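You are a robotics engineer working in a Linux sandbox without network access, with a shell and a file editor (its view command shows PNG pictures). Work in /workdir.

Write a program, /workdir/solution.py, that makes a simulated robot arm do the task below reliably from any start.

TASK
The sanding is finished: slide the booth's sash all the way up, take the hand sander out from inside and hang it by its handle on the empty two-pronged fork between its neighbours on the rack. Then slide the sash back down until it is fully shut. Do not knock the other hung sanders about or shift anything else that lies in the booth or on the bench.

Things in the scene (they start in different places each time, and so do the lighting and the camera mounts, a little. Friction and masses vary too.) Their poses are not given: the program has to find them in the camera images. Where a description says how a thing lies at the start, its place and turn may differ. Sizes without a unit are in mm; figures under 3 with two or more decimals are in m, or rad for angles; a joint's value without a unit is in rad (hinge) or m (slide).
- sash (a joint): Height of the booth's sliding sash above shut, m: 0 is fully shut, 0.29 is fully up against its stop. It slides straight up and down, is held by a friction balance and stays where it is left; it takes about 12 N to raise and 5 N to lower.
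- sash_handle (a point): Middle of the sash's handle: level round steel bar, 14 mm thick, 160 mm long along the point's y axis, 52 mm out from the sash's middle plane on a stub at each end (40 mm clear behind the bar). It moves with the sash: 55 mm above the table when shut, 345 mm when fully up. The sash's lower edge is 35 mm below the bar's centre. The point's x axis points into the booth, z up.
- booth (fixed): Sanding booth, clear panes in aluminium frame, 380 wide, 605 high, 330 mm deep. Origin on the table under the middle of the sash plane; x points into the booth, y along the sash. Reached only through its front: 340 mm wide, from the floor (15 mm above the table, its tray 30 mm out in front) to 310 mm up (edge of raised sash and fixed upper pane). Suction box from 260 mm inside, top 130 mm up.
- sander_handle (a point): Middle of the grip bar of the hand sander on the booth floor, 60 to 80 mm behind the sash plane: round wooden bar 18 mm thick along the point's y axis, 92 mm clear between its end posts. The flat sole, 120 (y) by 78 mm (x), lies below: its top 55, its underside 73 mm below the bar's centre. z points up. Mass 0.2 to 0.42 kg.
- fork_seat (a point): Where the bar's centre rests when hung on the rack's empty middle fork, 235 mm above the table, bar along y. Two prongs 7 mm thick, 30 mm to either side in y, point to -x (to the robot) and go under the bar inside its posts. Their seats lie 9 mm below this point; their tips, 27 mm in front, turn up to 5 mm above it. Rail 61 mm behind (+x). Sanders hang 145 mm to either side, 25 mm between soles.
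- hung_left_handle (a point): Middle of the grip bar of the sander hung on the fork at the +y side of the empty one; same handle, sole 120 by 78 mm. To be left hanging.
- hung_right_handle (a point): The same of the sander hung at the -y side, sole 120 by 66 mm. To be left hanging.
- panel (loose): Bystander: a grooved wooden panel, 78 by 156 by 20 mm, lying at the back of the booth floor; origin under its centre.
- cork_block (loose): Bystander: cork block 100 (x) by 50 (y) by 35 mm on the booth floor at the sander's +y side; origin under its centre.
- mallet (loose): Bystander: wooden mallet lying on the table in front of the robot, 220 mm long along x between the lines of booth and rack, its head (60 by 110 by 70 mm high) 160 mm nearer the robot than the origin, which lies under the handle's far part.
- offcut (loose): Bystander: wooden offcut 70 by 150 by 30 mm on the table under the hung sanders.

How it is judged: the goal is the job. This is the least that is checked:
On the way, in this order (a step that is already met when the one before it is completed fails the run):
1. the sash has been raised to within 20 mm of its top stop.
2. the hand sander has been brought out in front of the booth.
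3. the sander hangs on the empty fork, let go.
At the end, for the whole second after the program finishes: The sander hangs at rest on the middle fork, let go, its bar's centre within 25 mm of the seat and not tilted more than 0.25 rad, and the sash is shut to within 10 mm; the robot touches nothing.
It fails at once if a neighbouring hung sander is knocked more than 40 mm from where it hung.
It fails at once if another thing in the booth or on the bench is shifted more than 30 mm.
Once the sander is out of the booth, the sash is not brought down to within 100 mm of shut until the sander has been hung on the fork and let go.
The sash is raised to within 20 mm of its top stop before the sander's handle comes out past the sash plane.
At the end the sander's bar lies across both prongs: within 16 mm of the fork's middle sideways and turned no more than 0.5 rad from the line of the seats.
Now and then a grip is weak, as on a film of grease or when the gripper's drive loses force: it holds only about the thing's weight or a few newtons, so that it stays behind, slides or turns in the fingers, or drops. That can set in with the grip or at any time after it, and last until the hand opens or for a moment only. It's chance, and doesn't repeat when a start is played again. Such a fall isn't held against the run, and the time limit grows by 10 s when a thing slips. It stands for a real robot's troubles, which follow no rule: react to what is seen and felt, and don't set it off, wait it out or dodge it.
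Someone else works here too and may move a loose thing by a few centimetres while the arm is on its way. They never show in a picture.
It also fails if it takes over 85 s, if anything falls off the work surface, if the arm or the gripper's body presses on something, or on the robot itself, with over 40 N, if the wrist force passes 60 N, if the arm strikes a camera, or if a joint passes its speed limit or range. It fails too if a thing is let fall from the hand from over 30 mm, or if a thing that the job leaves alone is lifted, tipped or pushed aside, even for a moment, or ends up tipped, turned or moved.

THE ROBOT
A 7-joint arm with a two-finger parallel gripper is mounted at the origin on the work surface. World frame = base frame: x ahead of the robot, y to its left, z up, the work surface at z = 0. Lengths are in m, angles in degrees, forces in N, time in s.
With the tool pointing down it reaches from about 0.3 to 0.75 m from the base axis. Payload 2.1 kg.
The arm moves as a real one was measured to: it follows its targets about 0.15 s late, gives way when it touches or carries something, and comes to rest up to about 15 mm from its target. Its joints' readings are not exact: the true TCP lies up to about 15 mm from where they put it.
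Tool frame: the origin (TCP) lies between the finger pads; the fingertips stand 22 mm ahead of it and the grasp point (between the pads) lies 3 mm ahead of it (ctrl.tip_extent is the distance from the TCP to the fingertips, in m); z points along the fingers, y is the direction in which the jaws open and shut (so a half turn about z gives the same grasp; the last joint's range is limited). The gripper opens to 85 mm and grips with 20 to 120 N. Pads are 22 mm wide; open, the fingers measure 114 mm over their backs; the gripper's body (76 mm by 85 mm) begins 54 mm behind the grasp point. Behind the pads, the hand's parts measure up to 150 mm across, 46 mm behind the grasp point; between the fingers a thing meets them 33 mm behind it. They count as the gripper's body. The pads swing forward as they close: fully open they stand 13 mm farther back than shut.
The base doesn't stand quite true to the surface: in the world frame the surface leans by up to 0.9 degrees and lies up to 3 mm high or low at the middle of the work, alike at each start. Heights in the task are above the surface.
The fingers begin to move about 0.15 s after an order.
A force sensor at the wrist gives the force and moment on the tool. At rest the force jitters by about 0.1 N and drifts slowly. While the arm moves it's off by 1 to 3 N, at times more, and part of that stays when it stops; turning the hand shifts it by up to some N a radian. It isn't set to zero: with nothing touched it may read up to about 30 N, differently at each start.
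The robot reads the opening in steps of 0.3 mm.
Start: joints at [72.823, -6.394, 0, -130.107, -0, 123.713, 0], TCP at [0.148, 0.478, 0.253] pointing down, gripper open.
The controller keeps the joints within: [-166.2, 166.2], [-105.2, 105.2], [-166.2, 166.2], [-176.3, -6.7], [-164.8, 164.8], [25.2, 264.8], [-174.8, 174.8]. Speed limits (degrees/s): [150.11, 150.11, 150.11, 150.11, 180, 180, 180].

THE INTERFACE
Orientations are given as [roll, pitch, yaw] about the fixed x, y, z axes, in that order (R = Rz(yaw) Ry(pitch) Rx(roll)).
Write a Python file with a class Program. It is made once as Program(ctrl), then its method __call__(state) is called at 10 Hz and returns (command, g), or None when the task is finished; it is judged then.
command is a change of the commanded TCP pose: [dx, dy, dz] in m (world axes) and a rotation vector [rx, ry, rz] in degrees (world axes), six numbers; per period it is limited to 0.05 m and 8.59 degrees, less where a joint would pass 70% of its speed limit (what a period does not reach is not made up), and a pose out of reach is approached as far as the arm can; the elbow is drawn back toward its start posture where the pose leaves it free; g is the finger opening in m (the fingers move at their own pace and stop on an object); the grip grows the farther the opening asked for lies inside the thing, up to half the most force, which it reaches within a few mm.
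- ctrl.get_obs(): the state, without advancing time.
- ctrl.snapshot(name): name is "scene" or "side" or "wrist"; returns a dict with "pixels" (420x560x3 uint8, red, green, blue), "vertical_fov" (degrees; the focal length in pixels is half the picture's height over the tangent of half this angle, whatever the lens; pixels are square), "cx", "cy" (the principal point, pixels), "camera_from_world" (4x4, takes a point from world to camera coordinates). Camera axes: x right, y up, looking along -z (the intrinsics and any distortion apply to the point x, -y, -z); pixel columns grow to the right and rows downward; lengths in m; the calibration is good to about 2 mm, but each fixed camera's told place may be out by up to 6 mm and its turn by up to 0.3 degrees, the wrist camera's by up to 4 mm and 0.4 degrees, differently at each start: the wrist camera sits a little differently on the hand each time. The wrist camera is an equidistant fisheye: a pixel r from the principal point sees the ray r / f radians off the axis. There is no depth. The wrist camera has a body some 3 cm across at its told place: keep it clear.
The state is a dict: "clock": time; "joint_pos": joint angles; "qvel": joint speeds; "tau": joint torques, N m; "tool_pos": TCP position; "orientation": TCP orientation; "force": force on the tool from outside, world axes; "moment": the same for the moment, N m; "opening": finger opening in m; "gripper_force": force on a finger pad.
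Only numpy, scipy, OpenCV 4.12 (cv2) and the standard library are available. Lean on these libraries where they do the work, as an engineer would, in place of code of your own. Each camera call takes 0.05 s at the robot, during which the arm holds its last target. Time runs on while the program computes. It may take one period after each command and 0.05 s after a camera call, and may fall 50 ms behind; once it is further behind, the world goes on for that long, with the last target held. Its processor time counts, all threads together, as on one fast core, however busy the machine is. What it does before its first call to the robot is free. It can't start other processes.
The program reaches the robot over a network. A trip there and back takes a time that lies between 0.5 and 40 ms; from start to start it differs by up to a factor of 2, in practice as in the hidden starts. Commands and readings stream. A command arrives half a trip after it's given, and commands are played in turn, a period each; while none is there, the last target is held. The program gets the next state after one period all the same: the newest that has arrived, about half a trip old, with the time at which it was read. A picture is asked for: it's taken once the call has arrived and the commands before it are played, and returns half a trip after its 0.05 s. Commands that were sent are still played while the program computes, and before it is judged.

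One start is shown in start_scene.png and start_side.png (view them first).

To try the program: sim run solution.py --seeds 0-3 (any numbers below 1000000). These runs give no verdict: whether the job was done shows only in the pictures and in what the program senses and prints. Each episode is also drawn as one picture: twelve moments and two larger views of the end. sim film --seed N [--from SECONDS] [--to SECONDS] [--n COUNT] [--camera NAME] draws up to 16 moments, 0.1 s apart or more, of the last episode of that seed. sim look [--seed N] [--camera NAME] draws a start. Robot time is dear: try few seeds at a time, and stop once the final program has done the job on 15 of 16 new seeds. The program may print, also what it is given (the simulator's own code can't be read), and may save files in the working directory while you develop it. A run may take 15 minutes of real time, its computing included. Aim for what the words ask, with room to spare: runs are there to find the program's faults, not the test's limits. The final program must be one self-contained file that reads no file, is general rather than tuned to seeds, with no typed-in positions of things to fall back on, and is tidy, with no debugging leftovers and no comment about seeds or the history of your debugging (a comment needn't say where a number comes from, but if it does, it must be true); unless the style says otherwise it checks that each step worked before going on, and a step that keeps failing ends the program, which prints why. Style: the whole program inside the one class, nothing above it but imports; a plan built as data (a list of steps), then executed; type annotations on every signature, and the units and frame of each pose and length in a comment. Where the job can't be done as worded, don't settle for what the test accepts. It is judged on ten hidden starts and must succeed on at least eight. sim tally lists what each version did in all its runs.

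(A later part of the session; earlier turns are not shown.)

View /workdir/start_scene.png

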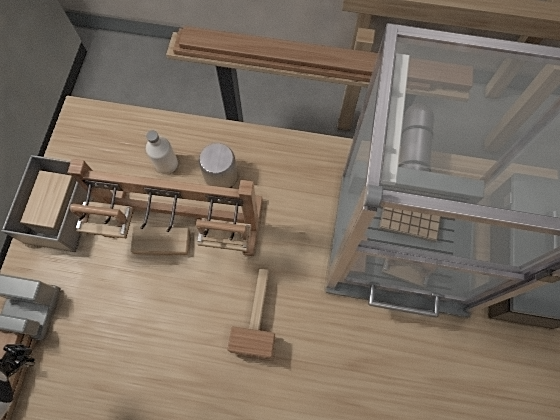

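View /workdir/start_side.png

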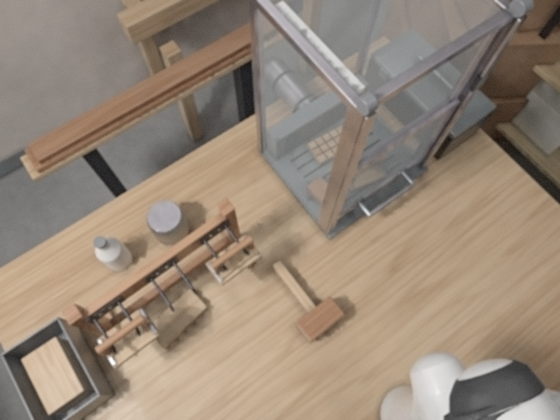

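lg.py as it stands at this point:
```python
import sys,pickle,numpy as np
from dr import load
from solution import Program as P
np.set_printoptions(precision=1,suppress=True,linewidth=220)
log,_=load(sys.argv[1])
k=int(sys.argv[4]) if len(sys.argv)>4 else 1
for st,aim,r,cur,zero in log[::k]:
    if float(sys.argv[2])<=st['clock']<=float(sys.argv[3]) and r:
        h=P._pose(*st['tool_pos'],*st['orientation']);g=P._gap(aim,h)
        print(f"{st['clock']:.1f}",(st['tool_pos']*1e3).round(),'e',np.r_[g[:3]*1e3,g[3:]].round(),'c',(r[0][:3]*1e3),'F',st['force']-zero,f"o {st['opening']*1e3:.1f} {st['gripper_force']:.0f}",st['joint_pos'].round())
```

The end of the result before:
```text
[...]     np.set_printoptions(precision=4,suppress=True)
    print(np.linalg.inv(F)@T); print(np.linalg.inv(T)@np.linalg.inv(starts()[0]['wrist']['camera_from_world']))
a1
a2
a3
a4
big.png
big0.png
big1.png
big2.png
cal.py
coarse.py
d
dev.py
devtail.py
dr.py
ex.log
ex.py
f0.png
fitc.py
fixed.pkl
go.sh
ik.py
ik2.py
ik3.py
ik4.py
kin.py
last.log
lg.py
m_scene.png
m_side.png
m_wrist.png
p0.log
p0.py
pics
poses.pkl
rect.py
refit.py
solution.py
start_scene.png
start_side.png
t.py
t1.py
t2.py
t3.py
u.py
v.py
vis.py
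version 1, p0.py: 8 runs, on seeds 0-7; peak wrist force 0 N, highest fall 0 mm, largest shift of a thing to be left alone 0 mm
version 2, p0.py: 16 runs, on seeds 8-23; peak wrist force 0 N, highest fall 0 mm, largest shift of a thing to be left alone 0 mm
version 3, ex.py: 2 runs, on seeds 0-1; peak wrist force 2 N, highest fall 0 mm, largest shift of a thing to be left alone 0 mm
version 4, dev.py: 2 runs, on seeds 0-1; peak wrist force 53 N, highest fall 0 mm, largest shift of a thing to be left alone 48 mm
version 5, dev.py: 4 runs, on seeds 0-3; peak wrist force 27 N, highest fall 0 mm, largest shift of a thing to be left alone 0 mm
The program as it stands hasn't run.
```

```bash
cd /workdir && sed -n 243,546p solution.py
```

```bash
cd /workdir && cat last.log; cat ik3.py; python3 lg.py 2 12 15; ls pics
```

```text
    def _return_to_booth(self) -> Action:
        goal = self._facing_handle()
        pitch = self._pitch_of(goal)
        path = self._across(self.aim[:3, 3], goal[:3, 3], (self._lane() - 0.04, 0, 0.41), pitch)
        yield from self._move(*(self._tool(frame, pitch) for frame in path), goal)
        yield from self._see_handle(21, 21)

    def _see_handle(self, sideways: float, upward: float) -> Action:
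        """Looks for the handle within so many mm of where it is thought to be."""
        view = yield from self._look()
        self.handle = self._level(self._find("sash handle", self.HANDLE, [view], self.handle,
                                             (sideways, sideways, upward, 0.7, 0.7, 2), (3.5, 3.5, 3.5, 9, 9, 9)))

    def _facing_handle(self) -> np.ndarray:
        """TCP pose from which the wrist camera sees the whole handle."""
        return self._tool(self.handle, self._sash_pitch(self.handle[2, 3]) + 3, 0, -0.025, 0.012, back=0.085)

    def _sash_pitch(self, z: float) -> float:
        """Pitch for the handle at world z: steeper low down, to keep the wrist off the bench."""
        return float(np.interp(z, (self.HANDLE_SHUT, self.HANDLE_UP), (45, 32)))

    # -------------------------------------------------------- steps: the sander

    def _pick(self) -> Action:
        """Finds the sander, wherever it stands, grips its bar in the middle and lifts it a little."""
        if self.held is not None:
            return
        self.grip = self.WIDE
        yield from self._locate_sander()
        for _ in range(3):  # until it is found where it was last seen, for it may be moved meanwhile
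            frame, pitch = self._grasp_frame()
            yield from self._move(self._tool(frame, pitch, 0, -0.02, back=0.06), speed=0.18)
            view = yield from self._look()
            before = self.sander
            self.sander = self._find("sander", self.SANDER, [view], before, (48, 48, 12, 6, 6, 18), (6, 6, 6, 9, 9, 6))
            if np.linalg.norm((self.sander - before)[:3, 3]) < 0.015:
                break
        frame, pitch = self._grasp_frame()
        grasp = self._tool(frame, pitch)
        self._tare()
        try:
            yield from self._move(self._tool(frame, pitch, back=0.04), grasp, speed=0.08, settle=0.0025, limit=10)
            yield from self._close(0.018)
            self.held = np.linalg.inv(grasp) @ frame
            yield from self._move(self._pose(0, 0, 0.022) @ self.aim, speed=0.06, settle=0.005)
            self._see_held((yield from self._look()))
            if not self._well_held(0.007, 0.009):
                raise self.Setback("the sander sits badly in the fingers")
        except self.Setback:
            if self.held is not None:
                yield from self._lower(grasp)
            yield from self._let_go()
            raise

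    def _locate_sander(self) -> Action:
        """Looks for the sander round the place where it was last known, on the fork, in the booth or on the bench."""
        last = self._level(self.sander)
        if self._at_fork(last):
            return
        if self._in_booth(last):
            front = self.handle @ self._pose(-self.HANDLE_X, 0, self.booth[2, 3] - self.handle[2, 3])
            pitch = 40 if self.side > 0 else 33
            below_handle = [self._tool(front, pitch, -0.125, -0.03, 0.28)] if self.aim[2, 3] > 0.3 else []
            looks = [([*below_handle, self._tool(front, pitch, -0.08, y, 0.19)], front @ self._pose(0.06, 0, 0))
                     for y in (-0.04, 0.01, -0.1)]
        else:
            looks = []
            for y in 0, 0.11, -0.11:
                spot = self._pose(last[0, 3], last[1, 3] + y, 0)
                pitch = max(52, self._reachable_pitch(spot[0, 3] - 0.08, spot[1, 3], 0.26))
                looks.append(([self._tool(spot, pitch, 0, -0.035, self.BAR, back=0.21)], spot))
        for path, spot in looks:
            yield from self._move(*path)
            view = yield from self._look()
            found, score = self._fit(self.SANDER, [view], spot @ self._pose(0, 0, self.FLOOR + self.BAR),
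                                     (112, 112, 15, 5, 5, 90), (8, 8, 15, 9, 9, 9))
            if score > 0.6:
                self.sander = found
                return
        raise self.Setback("cannot see the sander standing on its sole")

    def _grasp_frame(self) -> tuple[np.ndarray, float]:
        """The frame to grip the sander in, and the pitch. The jaws make up any turn that is left."""
        local = np.linalg.inv(self.booth) @ self._level(self.sander)
        x, y, z = local[:3, 3]
        pitch = max(42, self._reachable_pitch(*self.sander[:3, 3]) + 4)
        if abs(y) < 0.3:  # the wrist must pass under the handle; its hub points up when the booth is at -y
            pitches = np.arange(25.0, 80.0)
            room = ((self.HANDLE_UP - z) * np.cos(np.radians(pitches))
                    - (x - self.HANDLE_X) * np.sin(np.radians(pitches)))
            pitch = min(pitch, pitches[room > (0.118 if self.side > 0 else 0.155)].max(initial=pitches[0]))
        turn = np.degrees(np.arctan2(local[1, 0], local[0, 0]))

        def cost(yaw: float) -> float:
            camera = (self._tool(self._pose(x, y, z, 0, 0, yaw), pitch) @ self.mount)[:3, 3]
            near_post = self._in_booth(self.sander) and camera[0] > -0.045
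            return abs(yaw - turn) + 2000 * near_post * max(0, abs(camera[1]) - 0.14)

        most = 20 if self._in_booth(self.sander) else 30
        yaw = min(np.arange(-most, most + 0.1, 0.5), key=cost)
        return self.booth @ self._pose(x, y, z, 0, 0, yaw), float(pitch)

    def _carry(self) -> Action:
        """Brings the held sander out from wherever it is to the front of the fork."""
        now = self.aim @ self.held
        in_booth, at_rack = np.linalg.inv(self.booth) @ now, np.linalg.inv(self.fork) @ now
        if self._in_booth(now):
            y = in_booth[1, 3]
            path = [self.booth @ self._pose(-0.02, y, 0.12), self.booth @ self._pose(-0.095, y, 0.17)]
        elif self._at_fork(now):
            path = [self.fork @ self._pose(x, at_rack[1, 3], self.OVER_TIPS) for x in (at_rack[0, 3], -0.09)]
        else:  # out from under the rack, then up and over the mallet
            under_rack = abs(at_rack[1, 3]) < 0.3
            clear = now.copy()
            clear[:3, 3] -= self.fork[:3, 0] * under_rack * max(0, at_rack[0, 3] + 0.11)
            path = [clear, self._pose(0, 0, max(0, 0.17 - now[2, 3])) @ clear]
        pitch = self._pitch_of(np.linalg.inv(self.held))
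        goal = self.fork @ self._pose(-0.115, 0, np.interp(pitch, (30, 42, 70), (-0.015, 0, 0.04)))
        start = path[-1][:3, 3]
        if start[1] * self.side > 0:
            path += self._across(start, goal[:3, 3], (self._lane(), 0, 0.23), pitch)
        yield from self._move(*(frame @ np.linalg.inv(self.held) for frame in [*path, goal]), speed=0.18, turn=35)

    def _hang(self) -> Action:
        """Passes the bar over the prongs' tips, sets it down on their seats and lets go."""
        view = yield from self._look()
        self.fork = self._level(self._find("fork", self.FORK, [view], self.fork,
                                           (28, 28, 24, 0.7, 0.7, 2), (4, 4, 4, 9, 9, 9)))
        yield from self._check_hold(view)
        yield from self._move(self._holding_at(-0.065, self.OVER_TIPS), speed=0.1, settle=0.003)
        yield from self._check_hold((yield from self._look()))
        self._tare()
        try:
            yield from self._move(self._holding_at(-0.06, self.OVER_TIPS), self._holding_at(0, self.OVER_TIPS),
                                  speed=0.06, settle=0.003, limit=8)
            if not (yield from self._lower(self._holding_at(0, -0.014))):
                raise self.Setback("the prongs were not felt")
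            if (np.linalg.inv(self.fork) @ self.hand @ self.held)[2, 3] > 0.012:
                raise self.Setback("it rests on something above the seats")
        except self.Setback:
            if self.held is not None:
                raise
            print("The sander slipped out over the fork.")
        yield from self._let_go()
        yield from self._check_hung()

    def _check_hold(self, view: SimpleNamespace) -> Action:
        """Measures the hold; if it will not do for hanging, sets the sander on the bench to be gripped anew."""
        self._see_held(view)
        if self._well_held(0.014, 0.014):
            return
        pitch = np.clip(self._pitch_of(np.linalg.inv(self.held)), 35, 70)
        yield from self._move(*(self._tool(self.fork, pitch, -0.135, 0, z - self.SEAT) for z in (0.22, 0.115)),
                              speed=0.15)
        yield from self._lower(self._tool(self.fork, pitch, -0.135, 0, 0.05 - self.SEAT))
        yield from self._let_go()
        raise self.Setback("the sander had shifted in the fingers, so it was set down")

    def _check_hung(self) -> Action:
        """Sees whether the sander hangs squarely on the seats."""
        yield from self._move(self._tool(self.fork, max(38, self._pitch_of(self.aim)), 0, -0.025, back=0.085),
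                              speed=0.15)
        view = yield from self._look()
        self.sander, score = self._fit(self.SANDER, [view], self.fork, (32, 32, 16, 8, 18, 18), (4, 4, 4, 9, 9, 6))
        if score < 0.6:
            self.sander = self.fork @ self._pose(-0.05, 0, self.BAR - self.SEAT)
            raise self.Setback("the sander is not on the fork")
        off = np.abs(self._gap(np.linalg.inv(self.fork) @ self.sander, np.eye(4)))
        if (off > (0.018, 0.014, 0.014, 11, 11, 20)).any():
            raise self.Setback("the sander hangs askew")

    def _see_held(self, view: SimpleNamespace) -> None:
        """Measures how the sander sits in the fingers, from the half of it that the wrist camera sees."""
        turned = self._tool(np.eye(4), self._pitch_of(np.linalg.inv(self.held))).T
        turned[3, :3] = 0
        found = self._find("sander in the hand", self.SANDER._replace(halves=(self.side,)), [view], view.tool,
                           (36, 1.5, 24, 42, 18, 0.7), (4, 9, 4, 6, 6, 9), base=turned)
        self.held = np.linalg.inv(view.tool) @ found

    def _well_held(self, along: float, deep: float) -> bool:
        """Whether the bar's middle is within these distances of the grasp point, and the sander not turned too far."""
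        pitch = self._pitch_of(np.linalg.inv(self.held))
        return (abs(self.held[0, 3]) < along and abs(self.held[2, 3] - 0.003) < deep
                and abs(self.held[2, 1]) < 0.2 and 20 < pitch < 76)

    def _holding_at(self, x: float, z: float) -> np.ndarray:
        """TCP pose that puts the held sander upright at x, z in the fork's frame.

        The fingers go between the prongs and the posts outside them, so an off-centre grip is shared out.
        """
        to_tool = np.linalg.inv(self.held)
        return self.fork @ self._pose(x, -to_tool[1, 3] / 2, z) @ to_tool

    def _lower(self, goal: np.ndarray) -> Action:
        """Lowers the TCP toward `goal` until the sander is borne; returns whether it is."""
        self._tare()
        return (yield from self._move(goal, speed=0.03, settle=0.003, until=lambda: self._force()[2] > 3.5))

    def _let_go(self) -> Action:
        """Opens the hand and draws it back along the fingers."""
        if self.held is not None:
            self.sander, self.held = self.hand @ self.held, None
        yield from self._open()
        yield from self._move(self.aim @ self._pose(0, 0, -0.045), speed=0.1, settle=0.012)

    def _in_booth(self, pose: np.ndarray) -> bool:
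        x, y, _ = (np.linalg.inv(self.booth) @ pose)[:3, 3]
        return x > -0.04 and abs(y) < 0.19

    def _at_fork(self, pose: np.ndarray) -> bool:
        x, y, z = (np.linalg.inv(self.fork) @ pose)[:3, 3]
        return x > -0.075 and abs(y) < 0.08 and z > -0.05

    def _lane(self) -> float:
        """World x at which the tilted sander passes clear of the booth's and the rack's inner ends."""
        booth = self.booth @ [-0.09, -0.19 * self.side, 0, 1]
        rack = self.fork @ [-0.10, 0.2 * self.side, 0, 1]
        return float(min(booth[0], rack[0]))

    def _across(self, start: np.ndarray, end: np.ndarray, middle: Sequence, pitch: float) -> list[np.ndarray]:
        """Frames on the way between two world points past the robot's base.

        Each is tipped just so far that the arm can fold up enough, given a hand at `pitch` to the frame.
        """
        points = [*np.linspace(start, middle, 4)[1:], *np.linspace(middle, end, 4)[1:-1]]
        return [self._pose(*point, 0, max(0, self._reachable_pitch(*point) - pitch), 0) for point in points]

    # --------------------------------------------------------------- geometry

    @staticmethod
    def _pose(x: float, y: float, z: float, roll: float = 0, pitch: float = 0, yaw: float = 0) -> np.ndarray:
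        pose = np.eye(4)
        pose[:3, :3] = Rotation.from_euler("xyz", (roll, pitch, yaw), degrees=True).as_matrix()
        pose[:3, 3] = x, y, z
        return pose

    def _level(self, pose: np.ndarray) -> np.ndarray:
        """The same place and heading, upright."""
        return self._pose(*pose[:3, 3], 0, 0, np.degrees(np.arctan2(-pose[0, 1], pose[1, 1])))

    def _tool(self, frame: np.ndarray, pitch: float, x: float = 0, y: float = 0, z: float = 0,
              back: float = 0) -> np.ndarray:
        """TCP pose with the jaws across a bar along the frame's y axis.

        The grasp point is `back` short of the point x, y, z of `frame`; y counts
        toward the wrist camera's side.
        """
        return (frame @ self._pose(x, y * self.side, z, 0, pitch + 90, 0)
                @ self._pose(0, 0, -0.003 - back, 0, 0, -90 * self.side))

    @staticmethod
    def _pitch_of(tool: np.ndarray) -> float:
        return float(np.degrees(np.arcsin(-tool[2, 2])))

    @staticmethod
    def _reachable_pitch(x: float, y: float, z: float) -> float:
        """Least pitch at which the wrist stays far enough from the shoulder, with the TCP at world x, y, z."""
        pitch = np.arange(25.0, 80.0)
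        cos, sin = np.cos(np.radians(pitch)), np.sin(np.radians(pitch))
        # The wrist lies 258 mm behind the TCP and 88 mm off the tool's axis; the shoulder is 333 mm up.
        span = np.sqrt((x - 0.258 * cos - 0.088 * sin) ** 2 + y ** 2 + (z + 0.258 * sin - 0.088 * cos - 0.333) ** 2)
        return float(pitch[span < 0.225].max(initial=pitch[0]))

    @staticmethod
    def _gap(goal: np.ndarray, start: np.ndarray) -> np.ndarray:
        """The command that leads from one pose to another: m and degrees, world axes."""
        turn = Rotation.from_matrix(goal[:3, :3] @ start[:3, :3].T).as_rotvec(degrees=True)
        return np.r_[goal[:3, 3] - start[:3, 3], turn]

    # ----------------------------------------------------------------- motion

    def _send(self, command: np.ndarray) -> Action:
        scale = max(1.0, np.linalg.norm(command[:3]) / 0.048, np.linalg.norm(command[3:]) / 8.5)
        self.sent.appendleft(command / scale)
        yield command / scale, self.grip

    def _unseen(self) -> np.ndarray:
        """The part of the commands sent that the readings do not show yet."""
        return self.UNSEEN @ np.array(self.sent)

    def _tare(self) -> None:
        self.zero = np.array(self.state["force"])

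    def _force(self) -> np.ndarray:
        return self.state["force"] - self.zero

    def _move(self, *poses: np.ndarray, speed: float = 0.25, turn: float = 50, settle: float = 0.006,
              limit: float = 15, until: Callable[[], bool] | None = None) -> Action:
        """Leads the TCP through `poses` at `speed` (m/s) and `turn` (degrees/s), to within `settle` of the last.

        Returns True if `until` stopped it early. A force over `limit` or a lost sander is a setback.
        """
        knots = np.array([self.aim, *poses])
        gaps = [self._gap(b, a) for a, b in itertools.pairwise(knots)]
        times = np.cumsum([0, *(max(np.linalg.norm(g[:3]) / speed, np.linalg.norm(g[3:]) / turn, 1e-3) for g in gaps)])
        turns = Slerp(times, Rotation.from_matrix(knots[:, :3, :3]))
        now, pace, waited = 0.0, 0.0, 0
        while True:
            if self.held is not None and self.state["opening"] < self.EMPTY:
                self.sander, self.held = self.hand @ self.held, None
                if not self._at_fork(self.sander):
                    self.sander[2, 3] = self.BAR
                yield from self._halt()
                raise self.Setback("the sander slipped out of the fingers")
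```

```text
seed 0: ran (43.44 s, 1.89 s of it while the program computed)
  peaks (forces smoothed over 0.04 s; joint_speed as a share of its limit): {'wrist_N': 27.34, 'joint_speed': 0.68}
  printed:
    0.0 == survey [  73.   -6.    0. -130.   -0.  124.    0.]
    FILE d/run_1799224098.3680.pkl
    0.1   PADS [147.  480.1 251.7 180.    0.3  72.8] d [ 2.2 -1.3 -0.7 -0.  -0.  -0. ] 0.68
    0.1   BOOTH [577.2 223.2  -2.2   0.2   0.1  -4.3] d [ 27.2 223.2  -2.2   0.2   0.1  -4.3] 0.57
    0.1   RACK [ 597.4 -238.4  234.4   -0.    -0.1   -0.6] d [  47.4 -238.4   -0.6   -0.    -0.1   -0.6] 0.76
    0.1 == go to the booth [  73.   -6.    0. -130.    0.  124.   -0.]
    4.8   HANDLE [532.2 226.5 123.2  -0.1   0.   -3. ] d [ 6.9 -0.2 20.4 -0.1  0.   1.3] 1.01
    5.8   HANDLE [530.6 226.9 121.1  -0.    0.   -2.8] d [-1.6  0.4 -2.  -0.   0.   0.2] 0.99
    5.8 == raise the sash [ -49.  -34.   77. -161.  -23.  191.  154.]
    13.4   HANDLE [533.6 224.1 348.6  -0.1  -0.5  -2.7] d [ 3.1 -2.7 -2.1 -0.1 -0.5  0.1] 1.06
    13.4 == pick up the sander [  -7.  -44.   34. -156.  -18.  167.  139.]
    14.9   SANDER [652.2 160.4  88.8  -1.9  -0.2 -15.5] d [  9.5 -57.9   3.   -1.9  -0.2 -12.8] 1.06
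    16.4   SANDER [650.2 160.2  91.7  -0.6  -4.4 -14. ] d [-1.9 -0.9  2.9  1.3 -4.3  1.4] 1.04
    19.3   SANDER [657.1 161.  108.6   1.3  -0.6 -12.3] d [ 0.6  0.3  8.6  0.3 -1.5 -0. ] 1.01
    19.3 == carry it to the rack [-102.  -54.  117. -131.  -14.  200.  163.]
    23.2 == hang it [ -79.    6.   29. -149.  -72.  217.  119.]
    23.8   FORK [ 599.9 -236.2  229.7   -0.4    0.2    0.8] d [ 2.6  2.3 -4.7 -0.4  0.2  1.4] 0.87
    23.8   SANDER [ 485.4 -227.3  226.7   -1.8   -1.    -1.9] d [ 0.2 -0.   5.5  0.3  2.6 -0.1] 1.06
    25.9   SANDER [ 539.3 -238.3  253.2    3.3    0.2    5.1] d [ 0.6  0.1  9.1 -0.2 -2.5  0. ] 1.04
    30.9   SANDER [ 593.1 -238.2  234.5   -1.1   -3.6   -1.3] d [-6.9 -1.9  4.8 -1.1 -3.6 -2.1] 0.96
    30.9 == return to the booth [ -60.    9.   13. -128.  -97.  214.  152.]
    35.0   HANDLE [534.3 222.9 348.9  -0.   -0.4  -2.8] d [ 0.8 -1.2  0.3 -0.  -0.4 -0.1] 1.1
    35.0 == shut the sash [  16.  -35.   10. -152.  -54.  158.  163.]
    42.1   HANDLE [529.5 227.5  54.7   0.   -0.3  -2.9] d [-5.1  4.4 -3.5  0.  -0.3 -0.1] 0.86
    Done: the sander hangs on the fork and the sash is shut.
seed 1: ran (47.34 s, 1.98 s of it while the program computed)
  peaks (forces smoothed over 0.04 s; joint_speed as a share of its limit): {'wrist_N': 26.91, 'joint_speed': 0.71}
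  printed:
    0.0 == survey [  73.   -6.    0. -130.    0.  124.   -0.]
    FILE d/run_1799224098.3222.pkl
    0.1   PADS [ 150.7  478.3  251.  -180.     0.3   72.8] d [ 1.6  2.7 -0.1  0.   0.   0. ] 0.73
    0.1   BOOTH [ 568.8 -138.3   -2.4    0.2    0.     4.4] d [  18.8 -138.3   -2.4    0.2    0.     4.4] 0.57
    0.1   RACK [486.9 313.  236.6  -0.   -0.   -2.7] d [-63.1 313.    1.6  -0.   -0.   -2.7] 0.96
    0.1 == go to the booth [  73.   -6.    0. -130.    0.  124.   -0.]
    4.4   HANDLE [ 520.9 -145.6   57.6   -0.2   -0.4    5.6] d [  3.7  -3.7 -45.   -0.2  -0.4   1.3] 0.87
    6.3   HANDLE [ 521.1 -141.7   57.7   -0.1   -0.1    5.3] d [ 0.6  3.8  0.  -0.1 -0.1 -0.3] 0.93
    6.3 == raise the sash [  77.  -18. -109. -165.  -23.  206. -110.]
    14.3   HANDLE [ 523.8 -148.5  346.7   -0.4   -0.5    5.8] d [ 2.  -7.  -3.8 -0.4 -0.5  0.4] 0.79
    14.3 == pick up the sander [   5.  -51.  -24. -164.   15.  168. -129.]
    16.2   SANDER [ 650.8 -153.6   92.9    0.6   -0.8   13. ] d [ 13.9 -17.9   7.3   0.6  -0.8   7.2] 1.08
    17.8   SANDER [ 655.6 -153.5   86.8   -1.3    0.8   11. ] d [ 4.6 -1.1 -6.2 -1.9  1.5 -2. ] 0.8
    20.9   SANDER [ 653.6 -156.8  110.5    1.    -3.3   12.2] d [ 0.1  0.2 -3.3 -3.   2.2 -0. ] 0.87
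    20.9 == carry it to the rack [  99.  -68. -115. -132.    3.  211. -164.]
    26.9 == hang it [ -24.  -67.   95. -157.   46.  169.  -49.]
    27.5   FORK [486.8 320.1 238.8  -0.2   0.3  -3. ] d [-0.4  7.1  2.2 -0.2  0.3 -0.3] 0.99
    27.5   SANDER [371.2 317.  222.1   0.3   3.1  -2.6] d [-0.3  0.2 -3.8  2.   2.8 -0.1] 0.9
    29.3   SANDER [420.2 325.3 264.5  -1.   -3.6  -4.7] d [-0.2  0.2 -5.7 -4.   0.8 -0.2] 0.83
    34.5   SANDER [490.9 321.4 240.5   0.2  -0.5  -1.1] d [ 4.   1.6  1.6  0.2 -0.5  1.9] 0.99
    34.5 == return to the booth [ -23.  -39.   70. -150.  -17.  166.  -17.]
    38.7   HANDLE [ 525.9 -148.8  343.9   -0.1   -0.5    5.9] d [ 2.1 -0.5 -2.8 -0.1 -0.5  0.1] 0.81
    38.7 == shut the sash [  17.  -55.  -43. -162.  -27.  166. -100.]
    46.0   HANDLE [ 524.8 -143.9   56.    -0.1   -0.5    5.6] d [-0.6  5.   1.7 -0.1 -0.5 -0.3] 0.9
    Done: the sander hangs on the fork and the sash is shut.
seed 2: stopped at 14.68 s: the arm or the gripper's body pressed on something with over 40 N (14.68 s, 1.04 s of it while the program computed)
  peaks (forces smoothed over 0.04 s; joint_speed as a share of its limit): {'wrist_N': 26.52, 'joint_speed': 0.74}
  printed:
    0.0 == survey [  73.   -6.    0. -130.   -0.  124.    0.]
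    FILE d/run_1799224098.3227.pkl
    0.1   PADS [ 148.1  480.5  249.7 -180.     0.3   72.8] d [ 2.9 -0.4  1.2  0.   0.   0. ] 0.67
    0.1   BOOTH [469.7 223.   -2.7   0.2   0.1  -3.7] d [-80.3 223.   -2.7   0.2   0.1  -3.7] 0.58
    0.1   RACK [ 479.1 -259.   234.5    0.     0.    -2.5] d [ -70.9 -259.    -0.5    0.     0.    -2.5] 0.67
    0.1 == go to the booth [  73.   -6.    0. -130.    0.  124.    0.]
    5.0   HANDLE [415.6 221.5 105.9   0.1  -0.6  -2.6] d [-1.9 -5.   3.6  0.1 -0.6  1. ] 0.98
    6.0   HANDLE [414.6 221.6 103.6   0.1  -0.1  -2.7] d [-1.1  0.1 -2.3  0.1 -0.1 -0. ] 0.85
    6.0 == raise the sash [ -14.  -40.   55. -176.  -29.  184.  166.]
    13.5   HANDLE [417.1 217.5 351.2   0.2  -0.8  -2.6] d [ 2.7 -3.9 -1.1  0.2 -0.8  0. ] 0.81
    13.5 == pick up the sander [  18.  -65.   24. -168.  -22.  149.  146.]
seed 3: ran (74.93 s, 4.08 s of it while the program computed)
  peaks (forces smoothed over 0.04 s; joint_speed as a share of its limit): {'wrist_N': 26.22, 'joint_speed': 0.74}
  printed:
    0.0 == survey [  73.   -6.    0. -130.    0.  124.    0.]
    FILE d/run_1799224098.4669.pkl
    0.1   PADS [147.4 477.4 252.2 180.    0.3  72.8] d [-0.2 -0.1 -1.2  0.   0.   0. ] 0.7
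    0.1   BOOTH [ 534.9 -153.    -0.7   -0.2    0.2    0.9] d [ -15.1 -153.    -0.7   -0.2    0.2    0.9] 0.58
    0.1   RACK [501.8 319.2 235.8  -0.    0.    0.9] d [-48.2 319.2   0.8  -0.    0.    0.9] 0.75
    0.1 == go to the booth [  73.   -6.    0. -130.    0.  124.    0.]
    4.3   HANDLE [ 487.  -157.1   64.9   -0.2   -0.8    2. ] d [  4.1  -3.3 -39.4  -0.2  -0.8   1.1] 1.01
    5.8   HANDLE [ 485.7 -151.1   63.9   -0.3   -0.3    1.6] d [-1.1  6.  -1.  -0.3 -0.3 -0.3] 1.02
    5.8 == raise the sash [  12.   11.  -51. -163.  -55.  220.  -72.]
    13.4   HANDLE [ 482.9 -158.8  341.9   -0.3   -0.3    1.7] d [-3.  -7.6 -3.8 -0.3 -0.3  0. ] 0.98
    13.4 == pick up the sander [ -46.  -30.   -1. -146. -115.  221.   -1.]
    14.9   SANDER [ 608.5 -168.6   88.4   -0.3   -1.2    4. ] d [ 13.2 -13.5   1.1  -0.3  -1.2   2.3] 1.03
    17.0   SANDER [ 615.4 -171.2   77.3    1.6   -5.2    6.4] d [  6.5  -3.  -11.3   2.   -3.9   2.4] 0.85
    20.0   SANDER [ 602.4 -172.1  105.9    0.     5.5    6.8] d [  0.9   0.2 -12.8   5.4   0.3   0. ] 0.83
    22.4 s: could not pick up the sander: the sander sits badly in the fingers
    22.4 == pick up the sander [ -61.   38.   28. -141.  -36.  224. -104.]
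    23.9   SANDER [ 597.1 -166.    90.3   -0.4   -0.2    4.1] d [  1.9 -10.5   3.   -0.4  -0.2   2.4] 1.04
    25.6   SANDER [ 601.1 -168.9   83.2    0.9   -3.1    7.6] d [ 3.7 -3.1 -7.1  1.4 -2.9  3.5] 0.84
    28.5   SANDER [ 593.9 -169.8  108.5   -0.6    0.8    7.6] d [ 0.6  0.1 -6.   0.8 -0.3  0. ] 0.93
    31.0 s: could not pick up the sander: the sander sits badly in the fingers
    31.0 == pick up the sander [ -66.   38.   31. -143.  -38.  223. -106.]
    32.5   SANDER [ 587.3 -164.9   91.5    0.2    0.1    4.8] d [-7.9 -9.2  4.2  0.2  0.1  3.1] 1.05
    34.4   SANDER [ 590.1 -167.1   83.4   -0.9   -3.6    3.8] d [ 2.6 -2.5 -8.1 -1.1 -3.7 -0.9] 0.9
    37.3   SANDER [ 583.  -171.   109.2    0.1   -2.3    6.2] d [-1.8  0.4 -6.5 -2.5  2.2 -0.1] 0.96
    39.6 s: could not pick up the sander: the sander sits badly in the fingers
    39.6 == pick up the sander [ -59.   34.   26. -145.  -33.  225. -102.]
    41.1   SANDER [ 579.5 -161.8   90.4   -0.3    0.1    3.7] d [-15.5  -5.8   3.1  -0.3   0.1   2. ] 1.09
    42.6   SANDER [ 586.  -163.8   81.4   -0.9   -2.6    3.3] d [ 6.4 -2.4 -9.  -0.6 -2.7 -0.4] 0.88
    45.6   SANDER [ 574.2 -167.2  110.5    0.3   -3.5    5.8] d [ -1.4  -0.2 -12.5  -3.7   2.4  -0. ] 0.93
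    47.8 s: could not pick up the sander: the sander sits badly in the fingers
    47.8 == pick up the sander [ -56.   33.   25. -146.  -31.  225. -101.]
    49.3   SANDER [ 570.9 -157.9   90.9   -0.2   -0.9    4. ] d [-24.1  -1.6   3.6  -0.2  -0.9   2.4] 1.08
    51.0   SANDER [ 570.1 -160.2   90.8   -0.7   -1.3    3.8] d [-0.9 -2.3 -0.1 -0.5 -0.4 -0.3] 0.9
    53.9   SANDER [ 573.7 -162.5  107.8    0.2    0.3    5.9] d [-0.7 -1.5  7.5  0.2  2.1  0.2] 0.9
    53.9 == carry it to the rack [ -53.   33.   24. -145.  -30.  224. -102.]
    58.8 == hang it [ -43.  -79.   75. -139. -108.  215.   86.]
    58.8   FORK [487.4 315.2 241.9  -0.1   0.3  -0. ] d [-14.4  -3.8   6.1  -0.1   0.3  -0.9] 0.77
    58.8   SANDER [402.1 314.2 221.5   2.8  35.6   7.8] d [ 0.3  0.7 21.2 36.5  8.8 -0.2] 0.95
    63.7 s: could not hang it: the sander had shifted in the fingers, so it was set down
    63.7 == pick up the sander [ -36.  -32.   98. -153.  -96.  160.   73.]
    65.3   SANDER [359.6 317.3  77.4   2.1   2.4   1.5] d [ -8.9   0.8 -10.6   2.1   2.4   1.5] 0.98
    68.2   SANDER [349.  317.4  83.2   0.6  -6.5  -0.4] d [-10.8   0.6   5.4  -1.4  -8.9  -1.6] 0.86
    71.1   SANDER [363.7 315.5  94.8   4.2  16.2   4.8] d [-2.5  0.6 21.2 17.   5.2 -0.2] 1.01
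    73.6 s: could not pick up the sander: the sander sits badly in the fingers
    Giving up: 'pick up the sander' failed 5 times.
seed 0 drawn, picture: /workdir/pics/film_32_0.png
seed 1 drawn, picture: /workdir/pics/film_32_1.png
seed 2 drawn, picture: /workdir/pics/film_32_2.png
seed 3 drawn, picture: /workdir/pics/film_32_3.png
4 run
from ik import *
import pickle,sys
P=pickle.load(open('poses.pkl','rb'))
def at(f,x,y,z): return Ro.from_euler('z',f[2],degrees=True).apply([x,y,z])+[f[0],f[1],0]
W=np.array([0,.5,1,.5,.1,0,0]);K=.03
def go(q,p,R,tr,n=20,hold=3):
    T,_=fk(q);p0=T[:3,3];R0=T[:3,:3];rv=Ro.from_matrix(R@R0.T).as_rotvec()
    for s in list(np.linspace(0,1,n))+[1]*hold:
        pt=p0+s*(p-p0);Rt=Ro.from_rotvec(s*rv).as_matrix()@R0
        for it in range(2):
            T,F=fk(q);J=np.array([np.r_[np.cross(f[:3,2],T[:3,3]-f[:3,3]),f[:3,2]] for f in F]).T
            e=np.r_[pt-T[:3,3],Ro.from_matrix(Rt@T[:3,:3].T).as_rotvec()];Ji=np.linalg.pinv(J)
            z=(q0-q)*W*K+.3*(np.maximum(lo+15-q,0)-np.maximum(q-hi+15,0))
            q=q+np.degrees(Ji@e)+(np.eye(7)-Ji@J)@z/2
        tr.append(q)
    return q
def rng(tr):
    t=np.array(tr);return f'q4 {t[:,3].min():4.0f} q5 {t[:,4].min():4.0f} {t[:,4].max():4.0f} q6 {t[:,5].min():3.0f} {t[:,5].max():3.0f} q7 {np.abs(t[:,6]).max():3.0f} v{np.abs(np.diff(t,axis=0)).max():3.0f}'
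def clear(tr,b):
    m=9
    for q in tr:
        T,F=fk(q);w=F[4][:3,3];z=T[:3,2];el=F[3][:3,3]
        sp=[(T[:3,3]-z*a,.05) for a in (.15,.2,.25,.3)]+[(w,.055),(w+F[5][:3,2]*.07,.055),(w-F[5][:3,2]*.07,.055),(w-F[4][:3,2]*.1,.06)]
        for c,r in sp:
            l=Ro.from_euler('z',-b[2],degrees=True).apply(c-[b[0],b[1],0])
            m=min(m,np.hypot(np.hypot(l[0]+.052,l[2]-.345),max(abs(l[1])-.08,0))-.007-r,np.hypot(max(-.015-l[0],0),max(.31-l[2],0))-r)
    return m
def run(mode,ps,pt,pg,verbose=False):
 for i,(b,r) in enumerate(P):
  if i in (5,13,15) or i>18: continue
  sg=np.sign(b[1])
  side={'p':1,'m':-1,'b':sg,'r':-sg}[mode[0]]
  t1=[];t2=[];t3=[];t4=[];t5=[]
  q=q0
  if mode[1]=='c': q=go(q,np.array([.42,min(b[1],0)*0,.3]),toolR(0,70,side),t1,30,0)
  if mode[1]=='r': q=go(q,np.array([.36,.36,.22]),toolR(40,ps,side),t1,20,0)
  for dx,z,pi,n,h in [(-.12,.17,ps,25,12),(-.052,.055,ps,15,15),(-.052,.345,pt,35,10),(-.11,.37,pt,8,0),(-.09,.2,pg,15,10)]:
      q=go(q,at(b,dx,0,z),toolR(b[2],pi,side),t1,n,h)
  q=go(q,at(b,.08,0,.088),toolR(b[2],pg,side),t2,25,15)
  q=go(q,at(b,.08,0,.108),toolR(b[2],pg,side),t2,5,3)
  q=go(q,at(b,-.09,0,.12),toolR(b[2],pg,side),t2,15,0)
  e=at(r,-.11,0,.24);xc=min(b[0]-.09,r[0]-.10)
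  q=go(q,np.array([xc,0,.24]),toolR(0,68,side),t3,20,0)
  q=go(q,e,toolR(r[2],pg,side),t3,20,15)
  q=go(q,at(r,0,0,.235),toolR(r[2],pg,side),t4,25,25)
  q=go(q,at(r,-.08,0,.31),toolR(r[2],pg,side),t4,10,8)
  q=go(q,np.array([xc,0,.38]),toolR(0,65,side),t5,15,0)
  for dx,z,pi,n,h in [(-.13,.41,pt,15,12),(-.052,.345,pt,15,15),(-.052,.055,ps,35,10)]:
      q=go(q,at(b,dx,0,z),toolR(b[2],pi,side),t5,n,h)
  print(f'{i:2d} {b[1]:5.2f} {clear(t2,b)*1e3:4.0f}',' | '.join(rng(t) for t in (t1,t2,t3,t4,t5)))
for a in sys.argv[1:]:
    m,*x=a.split(',');print(a);run(m,*map(float,x))
12.0 [413. 220. 351.] e [0. 0. 0. 0. 0. 0.] c [0. 0. 0.] F [-2.6 -2.5 -3.2] o 11.9 60 [  -6.  -49.   41. -165.  -23.  172.  152.]
12.1 [413. 220. 351.] e [ 0.  0.  0. -0.  0. -0.] c [0. 0. 0.] F [-2.  -2.1 -3.1] o 11.9 60 [  -6.  -49.   41. -165.  -23.  172.  152.]
12.2 [413. 220. 352.] e [-0. -0. -0. -0.  0. -0.] c [0. 0. 0.] F [ 1.6 -0.9 -0.4] o 16.6 0 [  -6.  -49.   41. -166.  -23.  173.  152.]
12.3 [414. 222. 354.] e [-1. -2. -3. -0.  1. -1.] c [0. 0. 0.] F [ 0.6 -0.4  0.1] o 31.5 0 [  -6.  -50.   41. -166.  -23.  173.  152.]
12.4 [414. 222. 356.] e [-4.  0.  2.  0.  0. -0.] c [-3.8  0.1  2.4] F [ 0.1 -0.5 -0.1] o 46.4 0 [  -6.  -50.   41. -166.  -23.  173.  152.]
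12.5 [413. 222. 356.] e [-11.   0.   7.   0.   0.  -0.] c [-7.7  0.3  4.7] F [ 0.3 -0.5 -0.5] o 48.1 0 [  -6.  -50.   41. -166.  -23.  173.  152.]
12.6 [413. 222. 357.] e [-23.   1.  13.   0.   0.  -0.] c [-12.2   0.4   7.2] F [ 0.5 -1.  -0.3] o 48.1 0 [  -6.  -50.   41. -166.  -23.  173.  152.]
12.7 [412. 224. 360.] e [-34.  -2.  18.  -0.   1.  -0.] c [-14.1  -1.2   8.1] F [ 1.9 -0.8 -0.7] o 48.1 0 [  -6.  -50.   41. -166.  -23.  173.  152.]
12.8 [407. 228. 367.] e [-38. -12.  21.  -0.   2.  -1.] c [-12.  -8.   9.] F [ 1.4  0.5 -0.1] o 48.1 0 [  -4.  -51.   40. -166.  -23.  172.  152.]
12.9 [396. 230. 375.] e [-37. -20.  23.  -0.   3.  -1.] c [-11.3  -8.4   8.6] F [ 0.8  0.3 -0.6] o 48.1 0 [  -0.  -53.   38. -166.  -23.  169.  152.]
13.0 [383. 228. 386.] e [-33. -23.  21.  -1.   3.  -0.] c [-9.6 -7.4  7.4] F [ 0.   0.8 -0.5] o 48.1 0 [   4.  -55.   35. -166.  -23.  164.  152.]
13.1 [370. 219. 398.] e [-26. -18.  15.  -1.   3.   1.] c [-6.1 -3.9  3.8] F [0.4 0.7 0.2] o 48.1 0 [   9.  -58.   32. -166.  -23.  159.  151.]
13.2 [358. 209. 408.] e [-17.  -9.   7.  -0.   3.   1.] c [-1.4  0.2 -0.7] F [ 0.7 -0.2  0.3] o 48.1 0 [  13.  -61.   29. -167.  -23.  155.  149.]
13.3 [348. 201. 415.] e [-7. -1. -0. -0.  2.  1.] c [ 0.9  1.6 -2. ] F [ 0.2 -0.4  0.1] o 48.1 0 [  15.  -63.   26. -167.  -22.  151.  147.]
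13.4 [342. 198. 417.] e [-0.  2. -2. -0.  1.  1.] c [0. 0. 0.] F [-0.4 -0.5  0.3] o 48.1 0 [  17.  -65.   25. -167.  -22.  149.  146.]
13.5 [339. 197. 415.] e [ 2.  2. -7. -0.  1.  0.] c [ 0.9  0.6 -7.5] F [ 0.2  0.3 -0.1] o 48.1 0 [  18.  -65.   24. -168.  -22.  149.  146.]
13.7 [339. 197. 411.] e [  2.   2. -19.  -0.   2.   0.] c [  0.5  -0.  -13.8] F [ 0.5 -0.4  0. ] o 48.1 0 [  18.  -65.   24. -168.  -22.  149.  146.]
13.8 [339. 196. 409.] e [  2.   1. -39.   0.   2.   0.] c [  0.2  -0.7 -22.2] F [-0.1 -0.4  1. ] o 52.5 0 [  18.  -65.   24. -168.  -22.  149.  146.]
13.9 [340. 194. 400.] e [  1.   2. -55.   1.   2.   1.] c [  0.1  -0.2 -24.7] F [0.5 0.3 2. ] o 60.0 0 [  18.  -64.   24. -169.  -22.  149.  146.]
14.0 [339. 190. 382.] e [  1.   4. -62.   1.   1.   1.] c [  0.3   0.7 -23.6] F [-0.3 -1.1  1.4] o 60.0 0 [  18.  -63.   24. -170.  -22.  149.  146.]
14.1 [339. 189. 358.] e [  2.   3. -63.   2.   1.   0.] c [  0.6   0.1 -22.4] F [ 1.9 -1.1  0.6] o 60.0 0 [  18.  -62.   25. -172.  -22.  152.  147.]
14.2 [336. 191. 331.] e [  8.  -1. -60.   1.   0.  -1.] c [  5.4  -1.7 -20.7] F [-0.1 -0.6 -0.1] o 60.0 0 [  18.  -61.   26. -175.  -23.  155.  149.]
14.3 [336. 189. 311.] e [ 19.  -3. -62.   2.   1.  -0.] c [ 12.2  -2.3 -21.5] F [0.5 1.7 2.1] o 60.0 0 [  18.  -59.   26. -176.  -29.  158.  155.]
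14.4 [340. 191. 299.] e [ 27.  -7. -72.   2.   2.  -0.] c [ 11.5  -3.3 -25.9] F [ 0.2 -1.2 -0.4] o 60.0 0 [  18.  -56.   24. -176.  -39.  160.  164.]
14.5 [345. 193. 281.] e [ 32. -12. -75.   1.   1.  -0.] c [ 11.   -4.6 -24.4] F [-0.6 -0.3  0.2] o 60.0 0 [  14.  -52.   25. -176.  -45.  164.  170.]
14.6 [355. 194. 264.] e [ 28. -15. -71.  -0.   1.  -1.] c [  6.9  -4.3 -18.4] F [-1.  -0.6  1.9] o 60.0 0 [   6.  -49.   31. -176.  -46.  172.  172.]
film_26_0.png
film_26_1.png
film_28_0.png
film_28_1.png
film_32_0.png
film_32_1.png
film_32_2.png
film_32_3.png
look_1.png
```

View /workdir/pics/film_32_2.png

View /workdir/pics/film_32_3.png

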